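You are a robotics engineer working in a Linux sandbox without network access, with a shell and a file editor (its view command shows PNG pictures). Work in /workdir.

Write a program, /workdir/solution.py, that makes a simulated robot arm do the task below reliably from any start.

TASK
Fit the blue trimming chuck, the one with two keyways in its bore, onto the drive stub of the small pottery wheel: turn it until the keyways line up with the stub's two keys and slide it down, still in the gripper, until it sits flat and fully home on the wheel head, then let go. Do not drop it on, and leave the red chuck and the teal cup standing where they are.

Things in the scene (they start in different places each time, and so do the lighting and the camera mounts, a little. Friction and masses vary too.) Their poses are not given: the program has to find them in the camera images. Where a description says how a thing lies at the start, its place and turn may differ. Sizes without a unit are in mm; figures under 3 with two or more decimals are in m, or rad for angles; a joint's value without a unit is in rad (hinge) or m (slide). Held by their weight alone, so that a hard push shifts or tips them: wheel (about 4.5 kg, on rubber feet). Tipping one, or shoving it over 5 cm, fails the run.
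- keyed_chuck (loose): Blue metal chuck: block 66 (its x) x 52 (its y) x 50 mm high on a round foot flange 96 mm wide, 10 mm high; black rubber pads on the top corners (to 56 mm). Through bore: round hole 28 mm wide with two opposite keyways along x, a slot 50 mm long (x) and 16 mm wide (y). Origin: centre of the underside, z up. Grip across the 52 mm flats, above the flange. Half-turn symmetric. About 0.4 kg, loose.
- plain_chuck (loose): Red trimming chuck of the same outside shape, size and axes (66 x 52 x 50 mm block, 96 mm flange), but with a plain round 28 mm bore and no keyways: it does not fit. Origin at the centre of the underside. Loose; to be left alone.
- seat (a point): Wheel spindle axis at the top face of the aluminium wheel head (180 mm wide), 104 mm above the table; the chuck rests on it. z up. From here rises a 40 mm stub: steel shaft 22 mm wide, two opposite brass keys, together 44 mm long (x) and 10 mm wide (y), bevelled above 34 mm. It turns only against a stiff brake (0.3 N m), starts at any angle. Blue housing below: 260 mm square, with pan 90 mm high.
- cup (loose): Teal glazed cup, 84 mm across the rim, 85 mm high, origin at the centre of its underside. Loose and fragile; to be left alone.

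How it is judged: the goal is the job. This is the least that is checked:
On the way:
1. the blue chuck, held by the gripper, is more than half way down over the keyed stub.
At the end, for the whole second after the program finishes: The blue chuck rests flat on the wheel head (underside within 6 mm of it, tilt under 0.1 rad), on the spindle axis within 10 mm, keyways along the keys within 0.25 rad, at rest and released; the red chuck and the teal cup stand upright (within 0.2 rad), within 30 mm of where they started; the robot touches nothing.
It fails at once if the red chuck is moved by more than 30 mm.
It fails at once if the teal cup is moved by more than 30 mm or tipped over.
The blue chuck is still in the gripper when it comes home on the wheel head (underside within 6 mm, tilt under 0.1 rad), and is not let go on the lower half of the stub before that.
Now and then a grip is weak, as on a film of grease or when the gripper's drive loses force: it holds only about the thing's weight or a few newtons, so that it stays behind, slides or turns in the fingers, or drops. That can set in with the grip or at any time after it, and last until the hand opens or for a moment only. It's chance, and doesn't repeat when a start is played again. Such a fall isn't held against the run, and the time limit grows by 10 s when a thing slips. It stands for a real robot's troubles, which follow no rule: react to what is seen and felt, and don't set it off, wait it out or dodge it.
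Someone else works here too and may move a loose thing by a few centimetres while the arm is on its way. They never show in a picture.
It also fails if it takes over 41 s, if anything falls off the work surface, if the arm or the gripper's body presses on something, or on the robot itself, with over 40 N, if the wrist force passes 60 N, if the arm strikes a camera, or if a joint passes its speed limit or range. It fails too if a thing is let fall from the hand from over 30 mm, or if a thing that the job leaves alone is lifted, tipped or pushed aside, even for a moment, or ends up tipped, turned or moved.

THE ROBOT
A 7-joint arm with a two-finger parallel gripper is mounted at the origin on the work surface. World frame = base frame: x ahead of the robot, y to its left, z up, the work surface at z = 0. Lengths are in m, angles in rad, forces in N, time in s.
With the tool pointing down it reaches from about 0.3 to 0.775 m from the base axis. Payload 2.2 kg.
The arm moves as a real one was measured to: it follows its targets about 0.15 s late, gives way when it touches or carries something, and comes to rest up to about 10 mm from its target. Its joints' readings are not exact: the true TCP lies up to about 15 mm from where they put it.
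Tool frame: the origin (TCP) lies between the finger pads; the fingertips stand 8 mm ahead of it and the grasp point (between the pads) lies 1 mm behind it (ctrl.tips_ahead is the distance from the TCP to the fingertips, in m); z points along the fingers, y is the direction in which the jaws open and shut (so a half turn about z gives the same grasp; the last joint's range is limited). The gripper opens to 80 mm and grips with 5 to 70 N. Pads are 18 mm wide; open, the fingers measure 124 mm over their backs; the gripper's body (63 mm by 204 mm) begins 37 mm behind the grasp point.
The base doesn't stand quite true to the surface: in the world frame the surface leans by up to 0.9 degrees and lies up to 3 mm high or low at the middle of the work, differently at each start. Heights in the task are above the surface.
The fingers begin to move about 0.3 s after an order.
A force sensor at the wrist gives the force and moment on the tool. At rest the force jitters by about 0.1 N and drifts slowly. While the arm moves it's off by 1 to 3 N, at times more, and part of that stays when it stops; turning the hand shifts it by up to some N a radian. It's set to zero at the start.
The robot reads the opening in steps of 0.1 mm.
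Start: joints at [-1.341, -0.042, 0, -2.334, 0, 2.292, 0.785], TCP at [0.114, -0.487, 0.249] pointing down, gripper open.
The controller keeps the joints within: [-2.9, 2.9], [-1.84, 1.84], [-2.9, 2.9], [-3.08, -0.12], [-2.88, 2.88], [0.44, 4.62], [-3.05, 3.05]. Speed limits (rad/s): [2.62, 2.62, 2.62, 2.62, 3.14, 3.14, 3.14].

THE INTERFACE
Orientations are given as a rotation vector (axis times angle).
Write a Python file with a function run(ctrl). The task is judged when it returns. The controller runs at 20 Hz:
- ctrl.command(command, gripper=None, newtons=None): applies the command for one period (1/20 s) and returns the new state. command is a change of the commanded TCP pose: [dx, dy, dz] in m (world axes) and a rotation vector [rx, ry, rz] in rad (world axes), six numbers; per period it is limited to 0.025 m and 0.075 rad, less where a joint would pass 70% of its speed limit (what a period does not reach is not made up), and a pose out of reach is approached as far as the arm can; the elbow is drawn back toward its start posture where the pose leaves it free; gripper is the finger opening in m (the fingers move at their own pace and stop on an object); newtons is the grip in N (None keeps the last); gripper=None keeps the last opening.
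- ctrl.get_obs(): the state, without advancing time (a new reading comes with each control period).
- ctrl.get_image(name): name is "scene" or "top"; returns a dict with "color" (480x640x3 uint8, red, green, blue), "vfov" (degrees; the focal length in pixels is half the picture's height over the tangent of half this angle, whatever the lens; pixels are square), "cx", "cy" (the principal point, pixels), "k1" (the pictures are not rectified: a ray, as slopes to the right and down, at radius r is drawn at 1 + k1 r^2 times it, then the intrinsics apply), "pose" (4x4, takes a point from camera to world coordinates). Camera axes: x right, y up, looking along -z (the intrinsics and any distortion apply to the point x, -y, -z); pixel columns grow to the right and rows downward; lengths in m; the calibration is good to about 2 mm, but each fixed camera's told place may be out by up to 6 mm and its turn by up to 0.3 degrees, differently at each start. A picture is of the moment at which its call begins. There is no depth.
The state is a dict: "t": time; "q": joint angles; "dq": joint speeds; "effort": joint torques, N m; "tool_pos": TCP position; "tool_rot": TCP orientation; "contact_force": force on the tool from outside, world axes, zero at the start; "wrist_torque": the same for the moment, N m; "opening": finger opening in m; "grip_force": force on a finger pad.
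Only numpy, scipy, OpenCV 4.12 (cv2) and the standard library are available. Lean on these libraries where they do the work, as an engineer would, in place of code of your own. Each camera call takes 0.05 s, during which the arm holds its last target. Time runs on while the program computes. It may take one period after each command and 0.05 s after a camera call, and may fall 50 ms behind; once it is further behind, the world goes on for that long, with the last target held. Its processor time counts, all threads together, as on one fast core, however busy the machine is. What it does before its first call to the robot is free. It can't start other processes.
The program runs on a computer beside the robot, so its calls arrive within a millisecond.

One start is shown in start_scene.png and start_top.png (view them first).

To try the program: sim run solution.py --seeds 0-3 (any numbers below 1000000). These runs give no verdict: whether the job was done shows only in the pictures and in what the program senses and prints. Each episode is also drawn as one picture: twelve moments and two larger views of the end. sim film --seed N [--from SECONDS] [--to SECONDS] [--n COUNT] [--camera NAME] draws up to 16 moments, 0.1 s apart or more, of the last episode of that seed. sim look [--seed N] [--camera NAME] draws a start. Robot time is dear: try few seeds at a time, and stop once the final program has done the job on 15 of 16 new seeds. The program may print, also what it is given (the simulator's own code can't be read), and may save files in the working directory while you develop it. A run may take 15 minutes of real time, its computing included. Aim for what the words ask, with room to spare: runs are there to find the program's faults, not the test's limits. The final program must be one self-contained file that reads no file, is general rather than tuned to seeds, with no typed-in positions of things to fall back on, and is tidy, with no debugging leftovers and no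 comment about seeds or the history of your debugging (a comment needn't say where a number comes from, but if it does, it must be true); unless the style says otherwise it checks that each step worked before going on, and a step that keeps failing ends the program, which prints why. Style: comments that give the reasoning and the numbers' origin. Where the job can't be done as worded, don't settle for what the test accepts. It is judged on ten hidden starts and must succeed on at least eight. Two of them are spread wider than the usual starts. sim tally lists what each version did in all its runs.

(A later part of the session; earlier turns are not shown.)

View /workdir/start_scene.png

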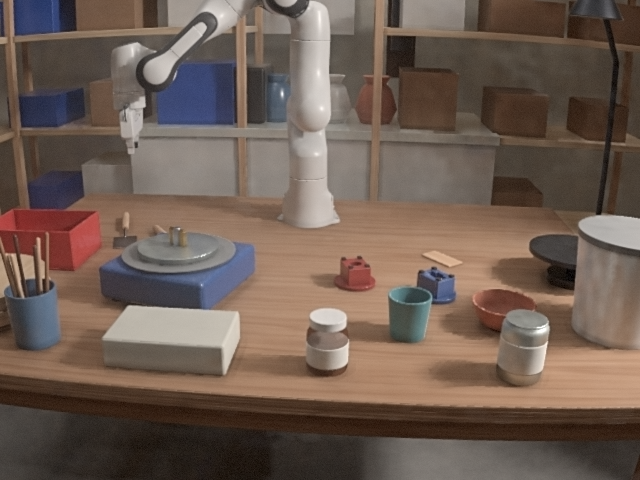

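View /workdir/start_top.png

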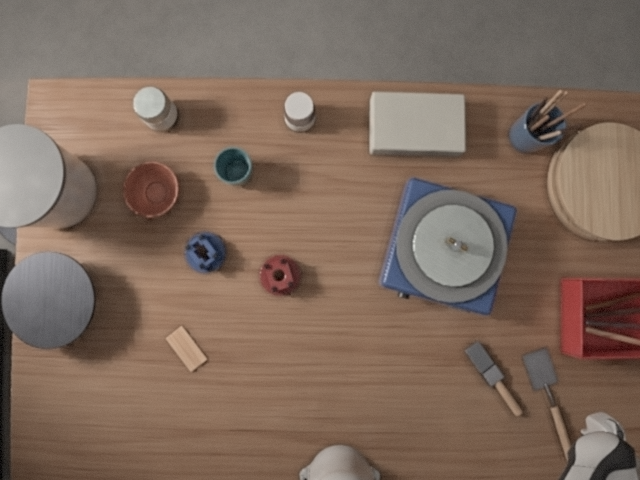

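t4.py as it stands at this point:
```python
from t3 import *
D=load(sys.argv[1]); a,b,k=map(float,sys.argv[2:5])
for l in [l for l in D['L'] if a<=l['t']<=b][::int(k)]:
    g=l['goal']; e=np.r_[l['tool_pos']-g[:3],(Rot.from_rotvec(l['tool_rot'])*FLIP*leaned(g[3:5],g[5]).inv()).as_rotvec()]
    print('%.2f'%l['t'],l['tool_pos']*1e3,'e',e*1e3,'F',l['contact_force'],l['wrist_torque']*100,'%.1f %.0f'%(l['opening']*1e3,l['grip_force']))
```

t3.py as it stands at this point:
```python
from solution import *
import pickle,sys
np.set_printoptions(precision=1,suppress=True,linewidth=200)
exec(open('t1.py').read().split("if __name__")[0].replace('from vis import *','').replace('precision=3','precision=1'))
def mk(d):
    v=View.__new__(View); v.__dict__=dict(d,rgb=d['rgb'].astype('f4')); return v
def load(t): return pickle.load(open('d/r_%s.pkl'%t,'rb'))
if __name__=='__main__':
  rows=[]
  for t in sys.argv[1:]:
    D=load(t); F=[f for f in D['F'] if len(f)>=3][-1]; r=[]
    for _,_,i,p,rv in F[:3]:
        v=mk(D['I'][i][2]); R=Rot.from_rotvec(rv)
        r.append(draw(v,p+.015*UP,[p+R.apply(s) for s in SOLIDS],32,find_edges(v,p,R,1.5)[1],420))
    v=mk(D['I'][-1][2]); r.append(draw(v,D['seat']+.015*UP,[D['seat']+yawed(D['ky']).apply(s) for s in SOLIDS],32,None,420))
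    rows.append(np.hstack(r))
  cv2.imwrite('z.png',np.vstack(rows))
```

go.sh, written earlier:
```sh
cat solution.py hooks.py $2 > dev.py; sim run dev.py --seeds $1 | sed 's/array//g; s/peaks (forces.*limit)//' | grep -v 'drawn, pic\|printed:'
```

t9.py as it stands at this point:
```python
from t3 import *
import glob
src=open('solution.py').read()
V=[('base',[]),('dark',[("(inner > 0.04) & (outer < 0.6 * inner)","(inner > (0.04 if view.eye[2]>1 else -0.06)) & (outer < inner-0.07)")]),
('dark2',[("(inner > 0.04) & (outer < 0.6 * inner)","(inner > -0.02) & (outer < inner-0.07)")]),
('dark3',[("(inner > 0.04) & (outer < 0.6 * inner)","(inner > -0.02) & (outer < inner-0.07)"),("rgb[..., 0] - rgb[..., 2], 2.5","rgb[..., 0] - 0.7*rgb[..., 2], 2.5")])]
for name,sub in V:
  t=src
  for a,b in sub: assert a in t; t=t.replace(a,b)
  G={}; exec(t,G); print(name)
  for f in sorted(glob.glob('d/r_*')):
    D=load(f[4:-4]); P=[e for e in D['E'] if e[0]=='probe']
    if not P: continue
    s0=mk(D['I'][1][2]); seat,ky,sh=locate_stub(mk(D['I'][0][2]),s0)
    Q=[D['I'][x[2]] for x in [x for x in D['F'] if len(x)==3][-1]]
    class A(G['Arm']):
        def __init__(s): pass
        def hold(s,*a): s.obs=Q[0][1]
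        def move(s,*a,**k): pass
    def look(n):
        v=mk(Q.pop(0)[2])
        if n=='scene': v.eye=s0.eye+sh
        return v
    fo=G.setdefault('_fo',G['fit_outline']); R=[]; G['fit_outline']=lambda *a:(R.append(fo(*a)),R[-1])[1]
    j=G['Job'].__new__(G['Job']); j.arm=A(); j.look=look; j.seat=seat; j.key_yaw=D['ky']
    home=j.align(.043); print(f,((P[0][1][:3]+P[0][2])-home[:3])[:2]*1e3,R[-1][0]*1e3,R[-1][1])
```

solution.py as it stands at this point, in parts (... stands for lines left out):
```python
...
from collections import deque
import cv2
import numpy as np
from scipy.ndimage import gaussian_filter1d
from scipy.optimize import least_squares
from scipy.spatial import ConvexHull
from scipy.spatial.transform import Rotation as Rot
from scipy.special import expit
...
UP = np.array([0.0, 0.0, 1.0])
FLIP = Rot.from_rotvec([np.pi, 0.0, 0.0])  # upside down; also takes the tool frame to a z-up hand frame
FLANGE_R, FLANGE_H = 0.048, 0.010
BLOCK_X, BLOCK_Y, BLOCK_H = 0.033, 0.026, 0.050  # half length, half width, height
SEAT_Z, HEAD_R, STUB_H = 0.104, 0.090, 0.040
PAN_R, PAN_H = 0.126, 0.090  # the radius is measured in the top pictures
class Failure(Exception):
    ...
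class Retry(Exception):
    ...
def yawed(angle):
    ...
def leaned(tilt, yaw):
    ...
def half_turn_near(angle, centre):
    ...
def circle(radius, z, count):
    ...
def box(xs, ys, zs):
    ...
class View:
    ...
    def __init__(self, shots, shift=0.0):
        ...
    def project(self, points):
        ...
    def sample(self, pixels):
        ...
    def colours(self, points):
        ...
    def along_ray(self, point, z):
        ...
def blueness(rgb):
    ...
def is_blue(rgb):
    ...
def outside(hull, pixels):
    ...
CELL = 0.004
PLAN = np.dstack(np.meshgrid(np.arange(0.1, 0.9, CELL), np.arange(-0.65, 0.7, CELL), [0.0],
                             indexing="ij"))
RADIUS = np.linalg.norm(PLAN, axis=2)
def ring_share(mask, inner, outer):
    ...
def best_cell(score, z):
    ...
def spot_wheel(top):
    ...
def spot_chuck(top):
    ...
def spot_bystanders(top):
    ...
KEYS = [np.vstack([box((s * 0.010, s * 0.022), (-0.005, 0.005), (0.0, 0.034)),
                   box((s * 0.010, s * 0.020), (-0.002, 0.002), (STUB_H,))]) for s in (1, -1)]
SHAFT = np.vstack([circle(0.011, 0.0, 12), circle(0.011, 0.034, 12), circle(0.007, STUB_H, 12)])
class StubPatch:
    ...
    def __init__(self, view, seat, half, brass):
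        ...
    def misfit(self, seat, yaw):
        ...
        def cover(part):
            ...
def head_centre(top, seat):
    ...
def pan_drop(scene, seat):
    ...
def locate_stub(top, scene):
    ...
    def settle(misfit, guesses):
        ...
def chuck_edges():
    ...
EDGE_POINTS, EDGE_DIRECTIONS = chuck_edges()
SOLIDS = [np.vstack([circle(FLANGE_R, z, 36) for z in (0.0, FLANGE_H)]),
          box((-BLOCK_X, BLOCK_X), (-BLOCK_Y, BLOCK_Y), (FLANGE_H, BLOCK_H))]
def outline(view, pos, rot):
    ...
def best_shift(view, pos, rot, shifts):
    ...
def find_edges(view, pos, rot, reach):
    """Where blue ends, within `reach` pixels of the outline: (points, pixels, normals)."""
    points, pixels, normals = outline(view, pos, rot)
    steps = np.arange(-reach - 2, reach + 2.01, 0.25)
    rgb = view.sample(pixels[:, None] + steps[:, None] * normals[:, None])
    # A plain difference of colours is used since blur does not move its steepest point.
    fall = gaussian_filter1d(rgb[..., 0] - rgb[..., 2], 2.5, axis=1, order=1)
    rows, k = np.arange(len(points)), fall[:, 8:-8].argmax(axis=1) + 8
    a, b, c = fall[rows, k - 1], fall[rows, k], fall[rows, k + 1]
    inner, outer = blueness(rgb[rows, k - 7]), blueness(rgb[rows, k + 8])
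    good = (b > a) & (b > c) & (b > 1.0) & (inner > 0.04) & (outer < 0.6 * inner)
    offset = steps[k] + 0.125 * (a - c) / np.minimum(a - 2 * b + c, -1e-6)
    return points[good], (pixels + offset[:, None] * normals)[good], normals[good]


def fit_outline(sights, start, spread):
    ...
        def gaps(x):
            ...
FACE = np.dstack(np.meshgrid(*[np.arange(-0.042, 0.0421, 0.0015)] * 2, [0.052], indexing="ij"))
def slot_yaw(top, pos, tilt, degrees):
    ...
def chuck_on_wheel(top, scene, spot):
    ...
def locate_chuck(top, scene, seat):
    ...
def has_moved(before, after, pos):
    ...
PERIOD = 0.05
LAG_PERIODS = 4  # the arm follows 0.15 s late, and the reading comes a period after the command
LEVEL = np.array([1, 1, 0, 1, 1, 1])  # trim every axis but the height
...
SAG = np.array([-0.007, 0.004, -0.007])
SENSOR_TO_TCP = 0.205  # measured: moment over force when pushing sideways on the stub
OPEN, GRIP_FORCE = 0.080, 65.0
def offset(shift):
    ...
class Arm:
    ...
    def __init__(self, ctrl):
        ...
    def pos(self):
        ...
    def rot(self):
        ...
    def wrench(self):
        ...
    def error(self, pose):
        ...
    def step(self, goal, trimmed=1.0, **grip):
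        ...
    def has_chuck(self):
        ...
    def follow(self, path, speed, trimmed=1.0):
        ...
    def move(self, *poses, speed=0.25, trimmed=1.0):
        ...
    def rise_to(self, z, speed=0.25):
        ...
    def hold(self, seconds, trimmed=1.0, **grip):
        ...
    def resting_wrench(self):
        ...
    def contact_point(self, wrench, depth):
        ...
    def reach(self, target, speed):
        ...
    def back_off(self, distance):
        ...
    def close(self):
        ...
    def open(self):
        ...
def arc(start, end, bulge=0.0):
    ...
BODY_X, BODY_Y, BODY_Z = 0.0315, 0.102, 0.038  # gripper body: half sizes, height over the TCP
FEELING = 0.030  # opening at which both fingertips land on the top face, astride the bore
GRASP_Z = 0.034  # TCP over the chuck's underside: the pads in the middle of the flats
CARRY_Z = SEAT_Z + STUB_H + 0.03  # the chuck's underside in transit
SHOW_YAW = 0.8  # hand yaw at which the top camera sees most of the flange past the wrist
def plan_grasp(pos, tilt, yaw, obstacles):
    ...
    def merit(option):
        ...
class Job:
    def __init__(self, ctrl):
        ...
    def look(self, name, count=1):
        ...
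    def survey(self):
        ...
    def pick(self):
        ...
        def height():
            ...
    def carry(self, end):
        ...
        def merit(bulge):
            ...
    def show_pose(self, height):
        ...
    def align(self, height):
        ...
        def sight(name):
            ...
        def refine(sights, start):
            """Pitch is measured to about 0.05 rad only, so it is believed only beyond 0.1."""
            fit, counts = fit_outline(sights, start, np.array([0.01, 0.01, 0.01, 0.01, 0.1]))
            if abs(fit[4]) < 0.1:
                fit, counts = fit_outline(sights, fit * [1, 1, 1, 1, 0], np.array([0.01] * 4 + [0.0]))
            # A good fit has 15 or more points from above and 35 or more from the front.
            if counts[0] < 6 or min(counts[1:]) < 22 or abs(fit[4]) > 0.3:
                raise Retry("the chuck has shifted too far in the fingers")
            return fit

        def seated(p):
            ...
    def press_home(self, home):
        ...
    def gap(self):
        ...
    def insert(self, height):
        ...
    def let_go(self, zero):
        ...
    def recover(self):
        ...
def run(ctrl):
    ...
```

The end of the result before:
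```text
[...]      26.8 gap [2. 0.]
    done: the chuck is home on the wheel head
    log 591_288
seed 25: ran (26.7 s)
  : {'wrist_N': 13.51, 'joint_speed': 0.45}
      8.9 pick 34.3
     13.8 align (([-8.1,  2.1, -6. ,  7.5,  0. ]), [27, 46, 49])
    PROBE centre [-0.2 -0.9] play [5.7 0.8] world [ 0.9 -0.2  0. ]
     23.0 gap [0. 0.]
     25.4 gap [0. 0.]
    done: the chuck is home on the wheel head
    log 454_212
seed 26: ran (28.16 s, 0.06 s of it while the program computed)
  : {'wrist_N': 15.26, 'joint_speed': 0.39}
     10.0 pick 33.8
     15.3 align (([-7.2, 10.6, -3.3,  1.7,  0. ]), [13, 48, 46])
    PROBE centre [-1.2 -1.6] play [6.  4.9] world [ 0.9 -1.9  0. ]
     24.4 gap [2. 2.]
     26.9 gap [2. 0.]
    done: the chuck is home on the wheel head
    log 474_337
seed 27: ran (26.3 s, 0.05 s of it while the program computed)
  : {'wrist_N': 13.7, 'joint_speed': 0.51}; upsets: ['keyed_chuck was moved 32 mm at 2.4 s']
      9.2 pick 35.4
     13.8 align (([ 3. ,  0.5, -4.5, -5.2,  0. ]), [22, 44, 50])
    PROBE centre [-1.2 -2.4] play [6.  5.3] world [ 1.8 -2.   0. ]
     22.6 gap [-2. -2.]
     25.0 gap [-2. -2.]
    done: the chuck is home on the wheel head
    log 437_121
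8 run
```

```bash
cd /workdir; python3 - <<'E'
t=open('t9.py').read()
t=t.replace("for name,sub in V:","V.append(('dark4',[V[3][1][0],('rgb[..., 0] - rgb[..., 2], 2.5','rgb[..., 0] - 0.85*rgb[..., 2], 2.5')]))\nV.append(('dark5',[V[1][1][0],('rgb[..., 0] - rgb[..., 2], 2.5','rgb[..., 0] - 0.5*rgb[..., 2], 2.5')]))\nfor name,sub in V:")
t=t.replace("print(f,((P","print(f,D['ky'].round(1),((P")
open('t9.py','w').write(t)
E
python3 t9.py; python3 t4.py 454_212 19.5 22 2; python3 t3.py 454_212 572_200 446_145 437_121; mv z.png z2.png
cat > t13.py <<'E'
from t3 import *
r=[]
for t in sys.argv[1:]:
    D=load(t); seat=D['seat']; r.append(draw(mk(D['I'][0][2]),seat,[seat+yawed(D['ky']).apply(k) for k in KEYS],18,None,400))
cv2.imwrite('z.png',np.hstack(r))
E
python3 t13.py 454_212 572_200 474_337 437_121
```

View /workdir/z.png

View /workdir/z2.png

```text
base
d/r_428_174.pkl 1.3 [-2.  -0.2] [-6.7 -2.6  5.2  9.7  0. ] [34, 40, 44]
d/r_437_121.pkl 1.2 [ 1.9 -2. ] [ 3.   0.3  3.1 -5.   0. ] [22, 44, 50]
d/r_446_145.pkl -0.3 [0.  2.1] [-1.4 -0.1  1.2  0.2  0. ] [30, 36, 45]
d/r_454_212.pkl 1.6 [ 1.1 -0.2] [-7.9  2.2  2.7  7.4  0. ] [27, 46, 48]
d/r_474_337.pkl 1.1 [ 0.8 -2. ] [-7.4 10.1  5.9  2.1  0. ] [13, 48, 47]
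d/r_492_88.pkl 0.2 [0.6 0.2] [  2.3   9.8   0.8 -10.5   0. ] [19, 47, 68]
d/r_535_142.pkl 0.2 [-0.6 -1. ] [-2.8  0.3 -1.7 -5.4  0. ] [25, 50, 38]
d/r_572_200.pkl -0.1 [ 0.1 -0.8] [-2.7  2.6  0.6 -3.6  0. ] [19, 42, 28]
d/r_591_288.pkl 0.2 [ 0.2 -0.8] [-6.  16.3  6.5 -5.5  0. ] [11, 45, 34]
dark
d/r_428_174.pkl 1.3 [-1.7 -0.3] [-6.1 -1.9  5.3  8.8  0. ] [34, 49, 53]
d/r_437_121.pkl 1.2 [ 1.6 -1.9] [ 2.4 -0.3  3.1 -4.2  0. ] [22, 44, 53]
d/r_446_145.pkl -0.3 [0.1 1.6] [-1.8 -0.5  1.2  0.7  0. ] [30, 35, 51]
d/r_454_212.pkl 1.6 [ 1.  -0.1] [-8.   2.4  2.7  7.3  0. ] [25, 49, 47]
d/r_474_337.pkl 1.1 [ 0.4 -1.5] [-8.3  9.4  6.   3.4  0. ] [13, 48, 48]
d/r_492_88.pkl 0.2 [0.3 0.4] [  2.2  10.    0.7 -10.8   0. ] [18, 48, 67]
d/r_535_142.pkl 0.2 [-0.7 -0.8] [-2.9  0.5 -1.8 -5.5  0. ] [24, 50, 58]
d/r_572_200.pkl -0.1 [-0.8  1.3] [-1.6  4.5  0.6 -5.8  0. ] [18, 45, 35]
d/r_591_288.pkl 0.2 [-0.1 -0. ] [-5.3 17.2  6.5 -6.6  0. ] [11, 49, 41]
dark2
d/r_428_174.pkl 1.3 [-1.6 -0.3] [-6.  -1.7  5.3  8.6  0. ] [33, 47, 54]
d/r_437_121.pkl 1.2 [ 1.6 -1.9] [ 2.5 -0.3  3.1 -4.2  0. ] [22, 44, 52]
d/r_446_145.pkl -0.3 [0.2 1.5] [-1.9 -0.5  1.2  0.9  0. ] [30, 35, 50]
d/r_454_212.pkl 1.6 [ 1.  -0.1] [-8.1  2.2  2.7  7.5  0. ] [25, 48, 47]
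d/r_474_337.pkl 1.1 [ 0.5 -1.6] [-8.1  9.7  6.   3.   0. ] [13, 49, 48]
d/r_492_88.pkl 0.2 [0.3 0.4] [  2.2  10.    0.7 -10.8   0. ] [18, 49, 68]
d/r_535_142.pkl 0.2 [-0.7 -0.8] [-2.9  0.5 -1.8 -5.5  0. ] [24, 50, 58]
d/r_572_200.pkl -0.1 [-0.3  0. ] [-2.5  3.3  0.5 -4.3  0. ] [18, 45, 31]
d/r_591_288.pkl 0.2 [ 0.  -0.2] [-5.4 17.   6.5 -6.3  0. ] [11, 49, 41]
dark3
d/r_428_174.pkl 1.3 [-1.4 -0.9] [-5.8 -2.1  4.8  8.4  0. ] [31, 46, 54]
d/r_437_121.pkl 1.2 [ 0.8 -2.2] [ 1.6 -0.8  2.3 -4.1  0. ] [22, 47, 47]
d/r_446_145.pkl -0.3 [0.5 1.3] [-1.2 -0.8  0.6  0.5  0. ] [28, 43, 54]
d/r_454_212.pkl 1.6 [ 1.2 -0.6] [-7.8  2.7  2.6  6.5  0. ] [24, 51, 48]
d/r_474_337.pkl 1.1 [ 0.8 -2.4] [-6.6 11.2  5.7  0.4  0. ] [15, 50, 43]
d/r_492_88.pkl 0.2 [ 0.3 -1.2] [ 0.4  8.2 -0.2 -9.   0. ] [19, 49, 63]
d/r_535_142.pkl 0.2 [-0.6 -1.5] [-3.  -0.3 -2.4 -5.2  0. ] [25, 49, 51]
d/r_572_200.pkl -0.1 [ 0.4 -1. ] [-3.4  2.4 -0.3 -2.7  0. ] [22, 51, 39]
d/r_591_288.pkl 0.2 [-1.1  0.5] [-4.5 18.   6.3 -8.4  0. ] [11, 48, 38]
dark4
d/r_428_174.pkl 1.3 [-1.1 -0.9] [-5.1 -1.   5.1  7.3  0. ] [31, 53, 55]
d/r_437_121.pkl 1.2 [ 0.9 -2.1] [ 1.7 -0.7  2.5 -4.   0. ] [22, 47, 47]
d/r_446_145.pkl -0.3 [0.4 1.4] [-1.4 -0.7  0.8  0.6  0. ] [29, 43, 55]
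d/r_454_212.pkl 1.6 [ 1.2 -0.6] [-7.8  2.6  2.7  6.6  0. ] [25, 52, 49]
d/r_474_337.pkl 1.1 [ 0.8 -2.2] [-6.7 11.2  5.8  0.5  0. ] [15, 54, 44]
d/r_492_88.pkl 0.2 [ 0.2 -0.6] [ 1.2  8.8 -0.  -9.8  0. ] [19, 52, 66]
d/r_535_142.pkl 0.2 [-0.6 -1.3] [-3.1 -0.1 -2.3 -5.2  0. ] [26, 50, 53]
d/r_572_200.pkl -0.1 [ 0.3 -0.9] [-3.5  2.6 -0.1 -2.7  0. ] [22, 51, 39]
d/r_591_288.pkl 0.2 [-1.   0.5] [-4.2 18.1  6.3 -8.7  0. ] [12, 53, 45]
dark5
d/r_428_174.pkl 1.3 [-0.9 -0.7] [-4.8 -0.4  5.   6.9  0. ] [30, 49, 52]
d/r_437_121.pkl 1.2 [ 0.8 -2.3] [ 1.5 -1.   2.2 -3.9  0. ] [22, 48, 47]
d/r_446_145.pkl -0.3 [0.5 1.3] [-1.1 -0.9  0.5  0.4  0. ] [28, 43, 50]
d/r_454_212.pkl 1.6 [ 0.8 -0.3] [-8.2  2.5  2.5  6.9  0. ] [24, 51, 45]
d/r_474_337.pkl 1.1 [ 0.9 -2.3] [-6.  12.1  5.8 -0.6  0. ] [15, 56, 42]
d/r_492_88.pkl 0.2 [-0.1 -0.9] [ 0.3  8.5 -0.3 -9.2  0. ] [19, 44, 58]
d/r_535_142.pkl 0.2 [-0.7 -1.6] [-3.  -0.3 -2.5 -5.3  0. ] [22, 48, 53]
d/r_572_200.pkl -0.1 [ 0.2 -0.5] [-3.1  2.9 -0.3 -3.2  0. ] [22, 52, 38]
d/r_591_288.pkl 0.2 [-1.   0.3] [-4.9 17.7  6.2 -7.9  0. ] [11, 46, 42]
19.50 [ 463.1 -219.2  163. ] e [ 1.5  4.3  0.6 -4.  -2.5  6.5] F [-2.9 -2.7 -3.8] [-79.2  63.6   1.9] 51.7 65
19.60 [ 463.  -221.   163.6] e [ 1.5  4.4  1.2 -4.7 -3.9  3.4] F [-1.3  0.2 -2.7] [-1.8 26.5 -0.1] 51.7 65
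19.70 [ 463.  -223.   164.3] e [ 1.4  4.1  1.9 -5.5 -5.5 -0.3] F [-0.3  0.4 -3.4] [-4.3 12.7 -1.3] 51.7 65
19.80 [ 462.9 -224.7  164.9] e [ 1.4  4.2  2.5 -6.2 -6.8 -3.2] F [-1.   2.2 -3.1] [44.7 25.8 -0. ] 51.7 65
19.90 [ 462.8 -224.9  164.9] e [ 1.3 -2.8  2.5 -6.2 -6.8 -3.6] F [-1.4  3.  -3.3] [52.5 35.1  0.9] 51.7 65
20.00 [ 463.2 -224.1  164.8] e [ 1.7 -2.   2.5 -5.9 -6.8 -2. ] F [-3.1  0.3 -2.9] [-22.7  91.9  -2. ] 51.7 65
20.10 [ 463.1 -223.1  164.5] e [ 1.6 -1.   2.2 -4.9 -5.4 -0.3] F [-2.  -0.1 -3.1] [-11.   57.5  -2.4] 51.7 65
20.20 [ 463.  -223.2  164.5] e [ 1.5 -1.2  2.2 -4.9 -5.4 -0.8] F [-0.8  0.3 -3.2] [-0.5 25.7 -1.2] 51.7 65
20.30 [ 462.9 -223.4  164.5] e [ 1.4 -1.4  2.2 -4.9 -5.4 -1.1] F [ 0.   0.2 -3.5] [-5.8  7.9  0.8] 51.7 65
20.40 [ 463.  -223.4  164.5] e [ 2.3 -1.3  2.2 -4.9 -5.4 -1.1] F [ 0.1  0.1 -3.2] [-5.3  9.3  0.6] 51.7 65
20.50 [ 462.8 -223.3  164.4] e [ 4.  -1.3  2.  -4.7 -5.1 -1.1] F [ 0.3  0.3 -2.8] [-5.5  1.4  0. ] 51.7 65
20.60 [ 462.  -223.2  163.7] e [-1.3 -1.2  1.4 -4.  -3.6 -1.7] F [-0.2 -0.  -3.5] [-4.5  9.3 -0.4] 51.7 65
20.70 [ 462.1 -222.8  163.7] e [-3.  -0.8  1.3 -3.8 -3.5 -0.9] F [-0.3  0.4 -3.4] [-3.8 11.7 -0.1] 51.7 65
20.80 [ 462.8 -221.8  163.9] e [-4.1  0.2  1.5 -3.7 -4.1  1.4] F [ 0.2  0.1 -3.6] [-3.8  4.9 -0.3] 51.7 65
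20.90 [ 463.1 -221.5  164. ] e [-5.6  0.5  1.6 -3.6 -4.2  2.1] F [-1.9 -0.2 -3.2] [-6.3 50.1 -3.1] 51.7 65
21.00 [ 463.2 -221.5  164.1] e [-7.4  0.5  1.7 -3.5 -3.9  2.2] F [-2.4 -0.2 -3.5] [-11.2  65.   -3.6] 51.7 65
21.10 [ 463.3 -221.4  164.3] e [-9.1  0.6  2.  -2.8 -2.7  2.4] F [-3.4 -0.3 -3.7] [-14.4  85.4  -3.6] 51.7 65
21.20 [ 463.4 -221.3  164.7] e [-10.8   0.8   2.3  -1.9  -0.8   2.7] F [-4.7 -0.5 -4. ] [-16.3 105.2  -5.4] 51.7 65
21.30 [ 463.5 -221.2  164.9] e [-12.4   0.8   2.5  -0.8   1.4   2.9] F [-5.3 -0.8 -3.9] [-20.6 129.8  -6.5] 51.7 65
21.40 [ 463.6 -221.3  164.9] e [0.5 0.8 2.5 0.6 4.3 3. ] F [-6.6 -0.5 -3.4] [-19.8 162.9  -7.2] 51.7 65
21.50 [ 463.2 -221.6  164.7] e [0.  0.4 2.3 1.5 6.2 2. ] F [ 0.3  0.  -4. ] [-7.8  2.9 -1. ] 51.7 65
21.60 [ 463.1 -221.9  164.6] e [-0.1  0.1  2.3  1.5  6.2  1.4] F [ 0.  -0.  -3.3] [-9.6  2.6  0.6] 51.7 65
21.70 [ 463.4 -221.5  164.8] e [0.3 0.6 2.4 1.5 5.8 2.4] F [-3.2 -0.4 -3.1] [-17.9  80.7  -3.7] 51.7 65
21.80 [ 463.4 -221.5  164.8] e [0.3 0.6 2.4 1.5 5.8 2.3] F [-2.8  0.  -2.8] [-6.  72.9 -4.6] 51.7 65
21.90 [ 463.4 -221.5  164.7] e [0.2 0.5 2.4 1.5 5.9 2.3] F [-2.6  0.1 -2.7] [-6.  66.7 -3.7] 51.7 65
22.00 [ 463.3 -221.5  164.5] e [0.1 0.6 2.1 1.7 6.4 2.3] F [-1.4 -0.2 -2.8] [-10.   35.1  -1.6] 51.7 65
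```

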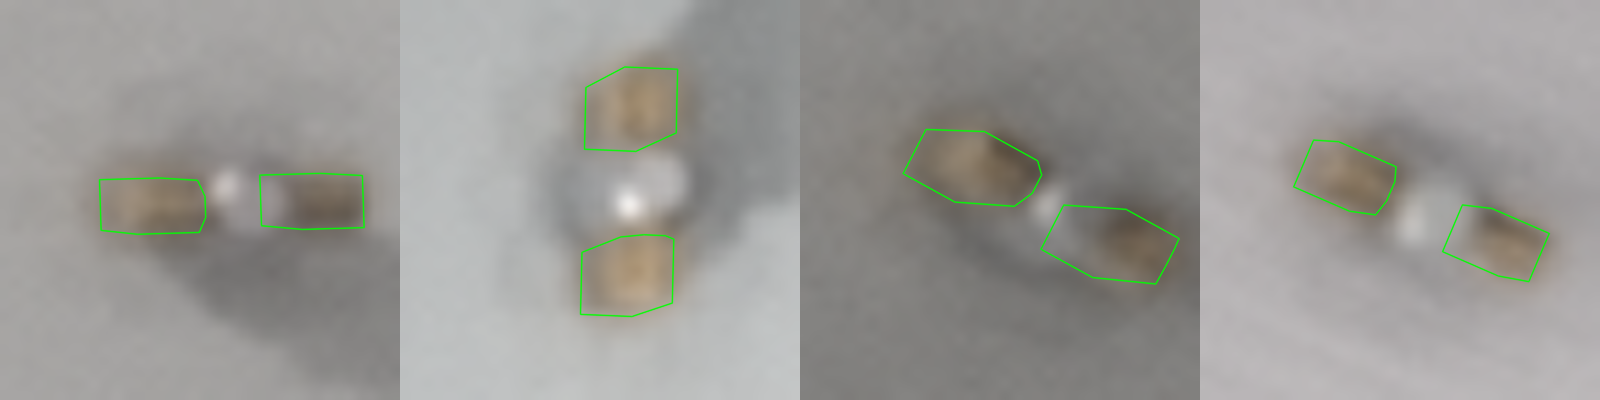

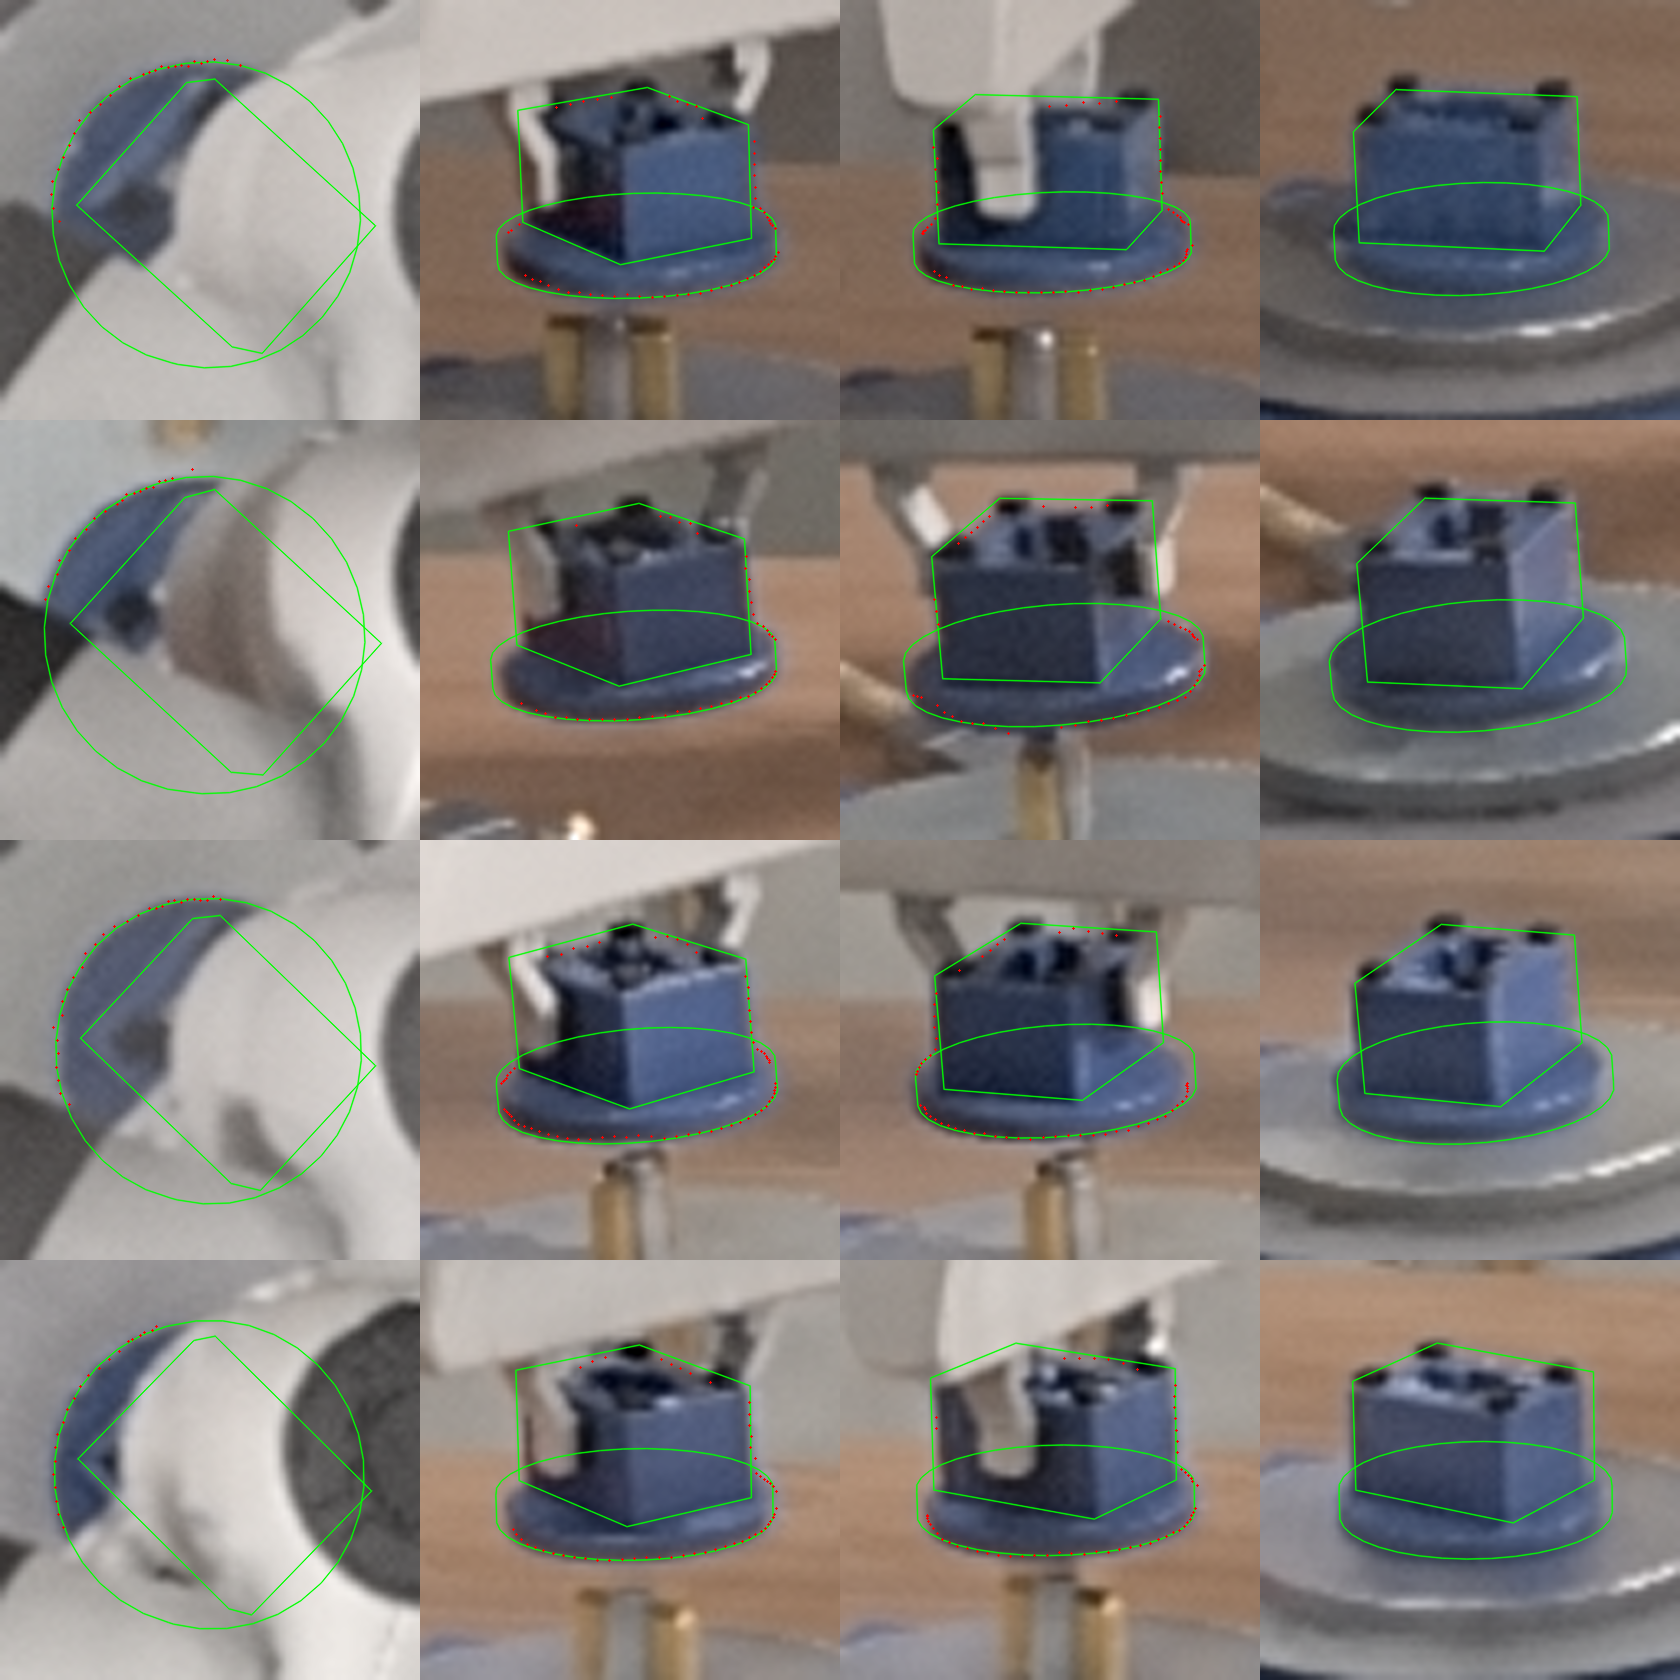

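```bash
cd /workdir; python3 - <<'E'
s=open('solution.py').read()
def rep(a,b):
    global s
    assert s.count(a)==1,(s.count(a),a); s=s.replace(a,b)
rep("(inner > 0.04) & (outer < 0.6 * inner)","(inner > -0.02) & (outer < inner - 0.07)")
rep("rgb[..., 0] - rgb[..., 2], 2.5","rgb[..., 0] - 0.7 * rgb[..., 2], 2.5")
rep("    # A plain difference of colours is used since blur does not move its steepest point.\n","    # Blur does not move the steepest point of a linear mix of colours. This one keeps\n    # some brightness in it, for the chuck's shaded sides, which are dark rather than blue.\n")
rep("has 15 or more points from above and 35 or more","has 10 or more points from above and 35 or more")
rep("counts[0] < 6","counts[0] < 4")
open('solution.py','w').write(s)
E
cat > inj3.py <<'E'
_pg=plan_grasp
def plan_grasp(pos,tilt,yaw,obs):
    if int(_C['job'].seat[0]*1e3)==446: obs=obs+[(pos+yawed(yaw).apply([0,.135,.085]),.042)]
    r=_pg(pos,tilt,yaw,obs); print('plan',(r-np.r_[pos,tilt,yaw])*1e3); return r
_al=Job.align; _N=[0]
def _al2(self,h):
    r=_al(self,h); _N[0]+=1
    if _N[0]==1 and int(self.seat[0]*1e3)!=446: raise Retry('injected')
    return r
Job.align=_al2
E
sh go.sh 20-21 inj3.py
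```

```text
seed 20: ran (52.1 s)
  : {'wrist_N': 12.61, 'joint_speed': 0.4}; upsets: ['keyed_chuck was moved 26 mm at 2.4 s']
      0.2 __init__ (([ 446.7, -145.1,  104. ]), -0.27, ([ 0.4, -5.6,  0.2]))
      3.2 survey (([520. , 311.5,   0. ]), ([0., 0.]), 0.56, [([680., 282.,  85.]), ([404., 178.,  56.])])
    plan [  0.    0.   42.  127.2  79.5   0. ]
      6.2 reach ((([-2.2, -1.6,  7.4]), ([  2.1, -16.8])), ([  0.1,   0.1, -12.2,  -2.4,   1. ,   1.6]), ([527.9, 311.6,  63.2]))
      8.2 reach (None, ([  1.4,   3.4, -13.3,   3.3,  -4.6,  -2. ]), ([526.3, 308.9,  55.8]))
      9.4 pick 43.5
    14.7 s: the chuck has shifted too far in the fingers
     19.2 reach ((([-0.8, -1.5,  6.3]), ([-17.1,  45.2])), ([ -1.5,  -0.2, -14.1,  -3.2,   1.9,   2.8]), ([528.5, 313.2,  55.9]))
     22.3 survey (([525.1, 308.5,   0. ]), ([0., 0.]), 0.56, [([680., 282.,  85.]), ([404., 178.,  56.])])
    plan [  0.    0.   42.  127.2  79.5   0. ]
     25.2 reach ((([-1.7, -0.4,  4.9]), ([ -6.3, -33.9])), ([ -0.1,  -0.2, -12.7,  -3.6,   0.6,   0.9]), ([533.3, 308.8,  63.7]))
     27.3 reach (None, ([  0.3,   1.3, -13. ,   9.9,  -0. ,  -7.9]), ([532.5, 307.9,  56. ]))
     28.6 pick 43.1
    29.0 s: the chuck slipped out of the fingers
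     32.0 survey (([538.3, 304.8,   0. ]), ([0., 0.]), 0.77, [([680., 282.,  85.]), ([404., 178.,  56.])])
    plan [  0.    0.   42.  107.9 104.2   0. ]
     35.0 reach ((([-1.6, -0.7,  4.9]), ([  3.8, -19.2])), ([ -0.2,  -0.7, -13. ,  -2.1,   0.3,  -0.5]), ([546.6, 305.5,  64. ]))
     37.0 reach (None, ([ -0.7,   2.3, -13.3,  22. ,   6.1, -11. ]), ([546.5, 303.1,  56.5]))
     38.5 pick 46.1
     43.8 align (([-2.9, -1.3, -9. ,  1.3,  0. ]), [26, 48, 51])
     48.2 press_home (([ 451.5, -144. ,  150.9]), ([-2.3,  1.2, 14.2]), ([ -2.1, -34.5]))
     48.2 gap [0. 0.]
     50.8 gap [0. 0.]
    done: the chuck is home on the wheel head
    log 446_145
seed 21: ran (38.45 s)
  : {'wrist_N': 9.38, 'joint_speed': 0.46}
      0.2 __init__ (([492.4, -88.4, 104. ]), 0.15, ([ 1.8,  5. , -5.2]))
      2.8 survey (([586.4, 108.5,   0. ]), ([0., 0.]), 1.08, [])
    plan [ 0.  0. 34.  0.  0.  0.]
      5.7 reach ((([-2.5, -0.4,  7.4]), ([ -4.9, -16.8])), ([ -1.4,  -0.3, -14.7,   1.2,   1.8,   9.4]), ([595.4, 106.1,  65.7]))
      7.6 reach (None, ([  0.6,  -0.1, -15.2,   0.4,  -4.3,   9.6]), ([593.5, 105.9,  49.9]))
      8.8 pick 34.3
     13.1 align (([ 1.1,  8.4, -8.8, -7.9,  0. ]), [22, 46, 61])
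    13.1 s: injected
     17.0 reach ((([-1.1, -0.3,  5.3]), ([-15.7,  34.8])), ([ -0. ,   0.7, -12.9,   4.8,   4.2,  -6.3]), ([594.5, 105.7,  41.9]))
     20.1 survey (([589.9, 107.5,   0. ]), ([0., 0.]), 1.08, [])
    plan [ 0.  0. 34.  0.  0.  0.]
     23.1 reach ((([-0.9, -0.7,  2.7]), ([38.6, 17.5])), ([  0.1,  -0.3, -13. ,  -1.4,   2.7,   0.1]), ([597.4, 105.1,  66. ]))
     24.9 reach (None, ([  1.2,   0.2, -13.8,  -0.2,  -3.5,  -0.6]), ([596.3, 104.6,  51.3]))
     26.1 pick 35.6
     30.4 align (([ 1.5,  8.7, -8.9, -9. ,  0. ]), [21, 44, 61])
     34.6 press_home (([501.5, -96. , 149.5]), ([-2.3,  0.8, 12.5]), ([  0.2, -42.5]))
     34.6 gap [4. 0.]
     37.1 gap [0. 0.]
    done: the chuck is home on the wheel head
    log 492_88
2 run
```

```bash
cd /workdir; python3 t4.py 446_145 8.4 11 3; python3 t4.py 446_145 27.5 29.2 2; cat > t14.py <<'E'
from t3 import *
D=load('446_145'); r=[]
for i in (5,6,7):
    n,o,v=D['I'][i]; r.append(draw(mk(v),o['tool_pos'],[],45,None,480))
D=load('492_88'); r.append(D['I'][2][2]['rgb'][:,:,::-1]); cv2.imwrite('z.png',np.hstack(r))
E
python3 t14.py
```

View /workdir/z.png

```text
8.40 [525.7 311.1  48.7] e [-1.9 -1.2  6.2 -0.1  7.9  1.5] F [-0.6 -0.8 -0.3] [-17.3 -10.6  -1.3] 80.0 0
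8.55 [526.6 312.2  48.2] e [-1.  -0.1  5.8  2.3  7.3  1. ] F [-0.6 -1.2 -0.1] [-18.5 -11.   -1.1] 77.9 0
8.70 [527.2 312.6  48.7] e [-0.5  0.3  6.3  4.2  6.8  0.6] F [-0.3 -1.1 -0.2] [-18.  -12.8  -1.6] 64.3 0
8.85 [527.  313.   48.8] e [-0.6  0.7  6.4  5.5  7.2  0.7] F [-0.4 -1.3 -0.2] [-26.9 -15.   -2.2] 52.8 64
9.00 [527.  313.   48.8] e [-0.6  0.7  6.4  6.   7.5  0.6] F [-0.4 -1.3 -0.3] [-33.1 -12.1  -1. ] 52.8 64
9.15 [527.1 313.   48.8] e [-1.   1.3  2.1  6.4  7.6  0.4] F [-1.2 -1.5  0.7] [-41.9  -1.9  -0.1] 52.8 64
9.30 [527.9 313.1  49.3] e [ -1.3   3.1 -10.6   7.8   6.5  -0.3] F [-0.4 -0.5 -3.7] [-32.  -11.6  -0.6] 52.8 64
9.45 [533.  313.8  54.3] e [ 3.4  4.4 -9.9 12.9 -3.8 -2.1] F [-0.  -0.8 -3.5] [-30.3 -20.6  -1.9] 52.8 64
9.60 [536.2 314.4  60.7] e [  6.6   5.   -5.8  17.4 -13.6  -3.5] F [-0.2 -1.2 -2.7] [-29.8 -15.3  -0.7] 52.8 64
9.75 [536.9 314.8  62.8] e [  7.3   5.4 -18.2  19.3 -16.   -3.9] F [-0.5 -1.1 -3.7] [-35.  -12.8  -1.3] 52.8 64
9.90 [538.4 315.5  72.9] e [  8.8   6.1 -34.4  20.6 -18.7  -3. ] F [-0.6 -1.4 -4.6] [-36.8 -12.4  -1.5] 52.8 63
10.05 [540.9 316.7 100.4] e [ 11.3   7.3 -35.6  22.1 -22.6   0.9] F [ 0.7 -0.4 -3.8] [-31.9 -13.2  -1. ] 52.8 64
10.20 [541.5 316.9 134.5] e [ 11.9   7.5 -30.3  22.1 -24.3   6.2] F [-0.3 -0.9 -4.3] [-30.5 -12.7  -1.8] 52.8 64
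10.35 [540.2 315.9 164.4] e [ 10.6   6.5 -28.4  20.7 -24.3  10.9] F [-0.3 -2.6 -2. ] [-32.4 -12.1  -1.3] 52.8 64
10.50 [538.7 314.6 190.9] e [  9.1   5.2 -21.1  19.4 -25.   15. ] F [ 0.  -2.5 -1.9] [-32.9 -10.4  -1.4] 52.8 64
10.65 [537.4 313.7 211.2] e [  7.9   4.3  -6.2  18.5 -25.6  18. ] F [-0.3 -0.7 -2. ] [-29.9 -12.   -0.7] 52.8 64
10.80 [536.1 313.1 216.6] e [  6.2   5.   -0.9  16.9 -22.8  18.2] F [-0.5 -0.9 -2.6] [-28.5 -14.3  -1.1] 52.8 64
10.95 [535.5 310.6 215.6] e [  1.6  19.1  -1.9  15.3 -12.7   8.6] F [-0.7 -0.2 -3.5] [-18.7  -9.4  -0.2] 52.8 64
27.50 [531.7 308.6  48.5] e [-1.1 -0.6  5.6 -6.5  3.2  4.5] F [-0.5 -0.8 -0.4] [-16.8 -10.2  -1. ] 80.0 0
27.60 [532.3 309.   47.9] e [-0.5 -0.2  5.  -5.6  2.6  3.6] F [-0.5 -0.6 -0.4] [-16.4 -10.9  -1.1] 80.0 0
27.70 [533.  309.4  48.5] e [ 0.2  0.1  5.6 -4.7  1.3  3.4] F [-0.1 -0.9  0.3] [-16.7 -11.6  -0.3] 73.9 0
27.80 [533.2 309.5  48.7] e [ 0.5  0.3  5.8 -4.3  0.8  3.3] F [-0.2 -0.7 -0.3] [-16.5 -10.8  -0.4] 64.3 0
27.90 [533.1 310.   48.8] e [ 0.3  0.8  5.9 -3.5  1.   3.4] F [-0.6  0.   0.8] [-0.4  2.9 -0.8] 54.4 1
28.00 [533.1 310.1  48.8] e [ 0.3  0.9  5.9 -3.4  1.   3.5] F [-0.3 -0.5 -0.5] [-16.  -12.8  -1.7] 52.7 64
28.10 [533.1 310.1  48.9] e [ 0.3  0.9  5.9 -3.3  1.   3.5] F [-0.4 -0.5 -0.7] [-15.  -12.   -1.1] 52.7 64
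28.20 [533.1 310.1  48.9] e [ 0.2  1.1  4.4 -3.4  1.   3.5] F [-0.4 -0.4 -0.5] [-14.5 -11.9  -1.5] 52.7 64
28.30 [533.1 310.2  48.9] e [-0.4  2.  -2.5 -3.3  0.9  3.5] F [-0.9 -0.5 -1.3] [-22.2  -6.2  -0.4] 52.7 64
28.40 [534.  309.9  49.3] e [ -0.3   2.8 -11.1  -2.8  -0.2   2.4] F [-0.3 -0.8 -3.7] [-28.8  -9.9  -0.3] 52.7 64
28.50 [537.4 309.9  52. ] e [  2.8   3.4 -12.4   0.2  -6.1   0.2] F [-0.4 -1.3 -4.4] [-28.6 -15.5  -2.2] 52.7 64
28.60 [541.  310.   57.1] e [  6.4   3.5  -7.7   4.1 -14.7  -2. ] F [ 0.8 -1.6 -2.7] [-28.  -20.1  -1.6] 52.7 64
28.70 [542.7 310.3  60.9] e [  8.2   3.8  -6.2   6.7 -20.3  -2.7] F [ 0.1 -1.1 -2. ] [-29.5 -15.4  -1.8] 52.7 64
28.80 [543.1 310.9  62.2] e [  8.5   4.4 -12.7   7.8 -22.   -2.2] F [-0.5 -0.7 -3.6] [-30.8 -10.   -1.1] 52.7 64
28.90 [543.5 311.5  64.5] e [  9.    5.  -24.7   9.  -24.   -1.6] F [-0.3 -0.6 -5. ] [-31.  -10.   -0.8] 52.7 64
29.00 [545.1 312.5  73.9] e [ 10.6   6.  -33.7  12.8 -27.2  -1.4] F [-0.7 -0.8 -1. ] [-32.9 -16.2  28. ] 47.9 0
29.10 [546.9 314.5  93.1] e [ 12.4   8.  -14.5  16.7 -31.5   3.4] F [-1.1 -0.1  2. ] [-17.   -6.1  -1.4] 27.8 0
29.20 [547.4 314.5 110.4] e [ 12.8   7.9   2.8  17.4 -31.7   6.9] F [0.3 0.7 2.8] [-14.5 -10.   -3. ] 8.0 0
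```

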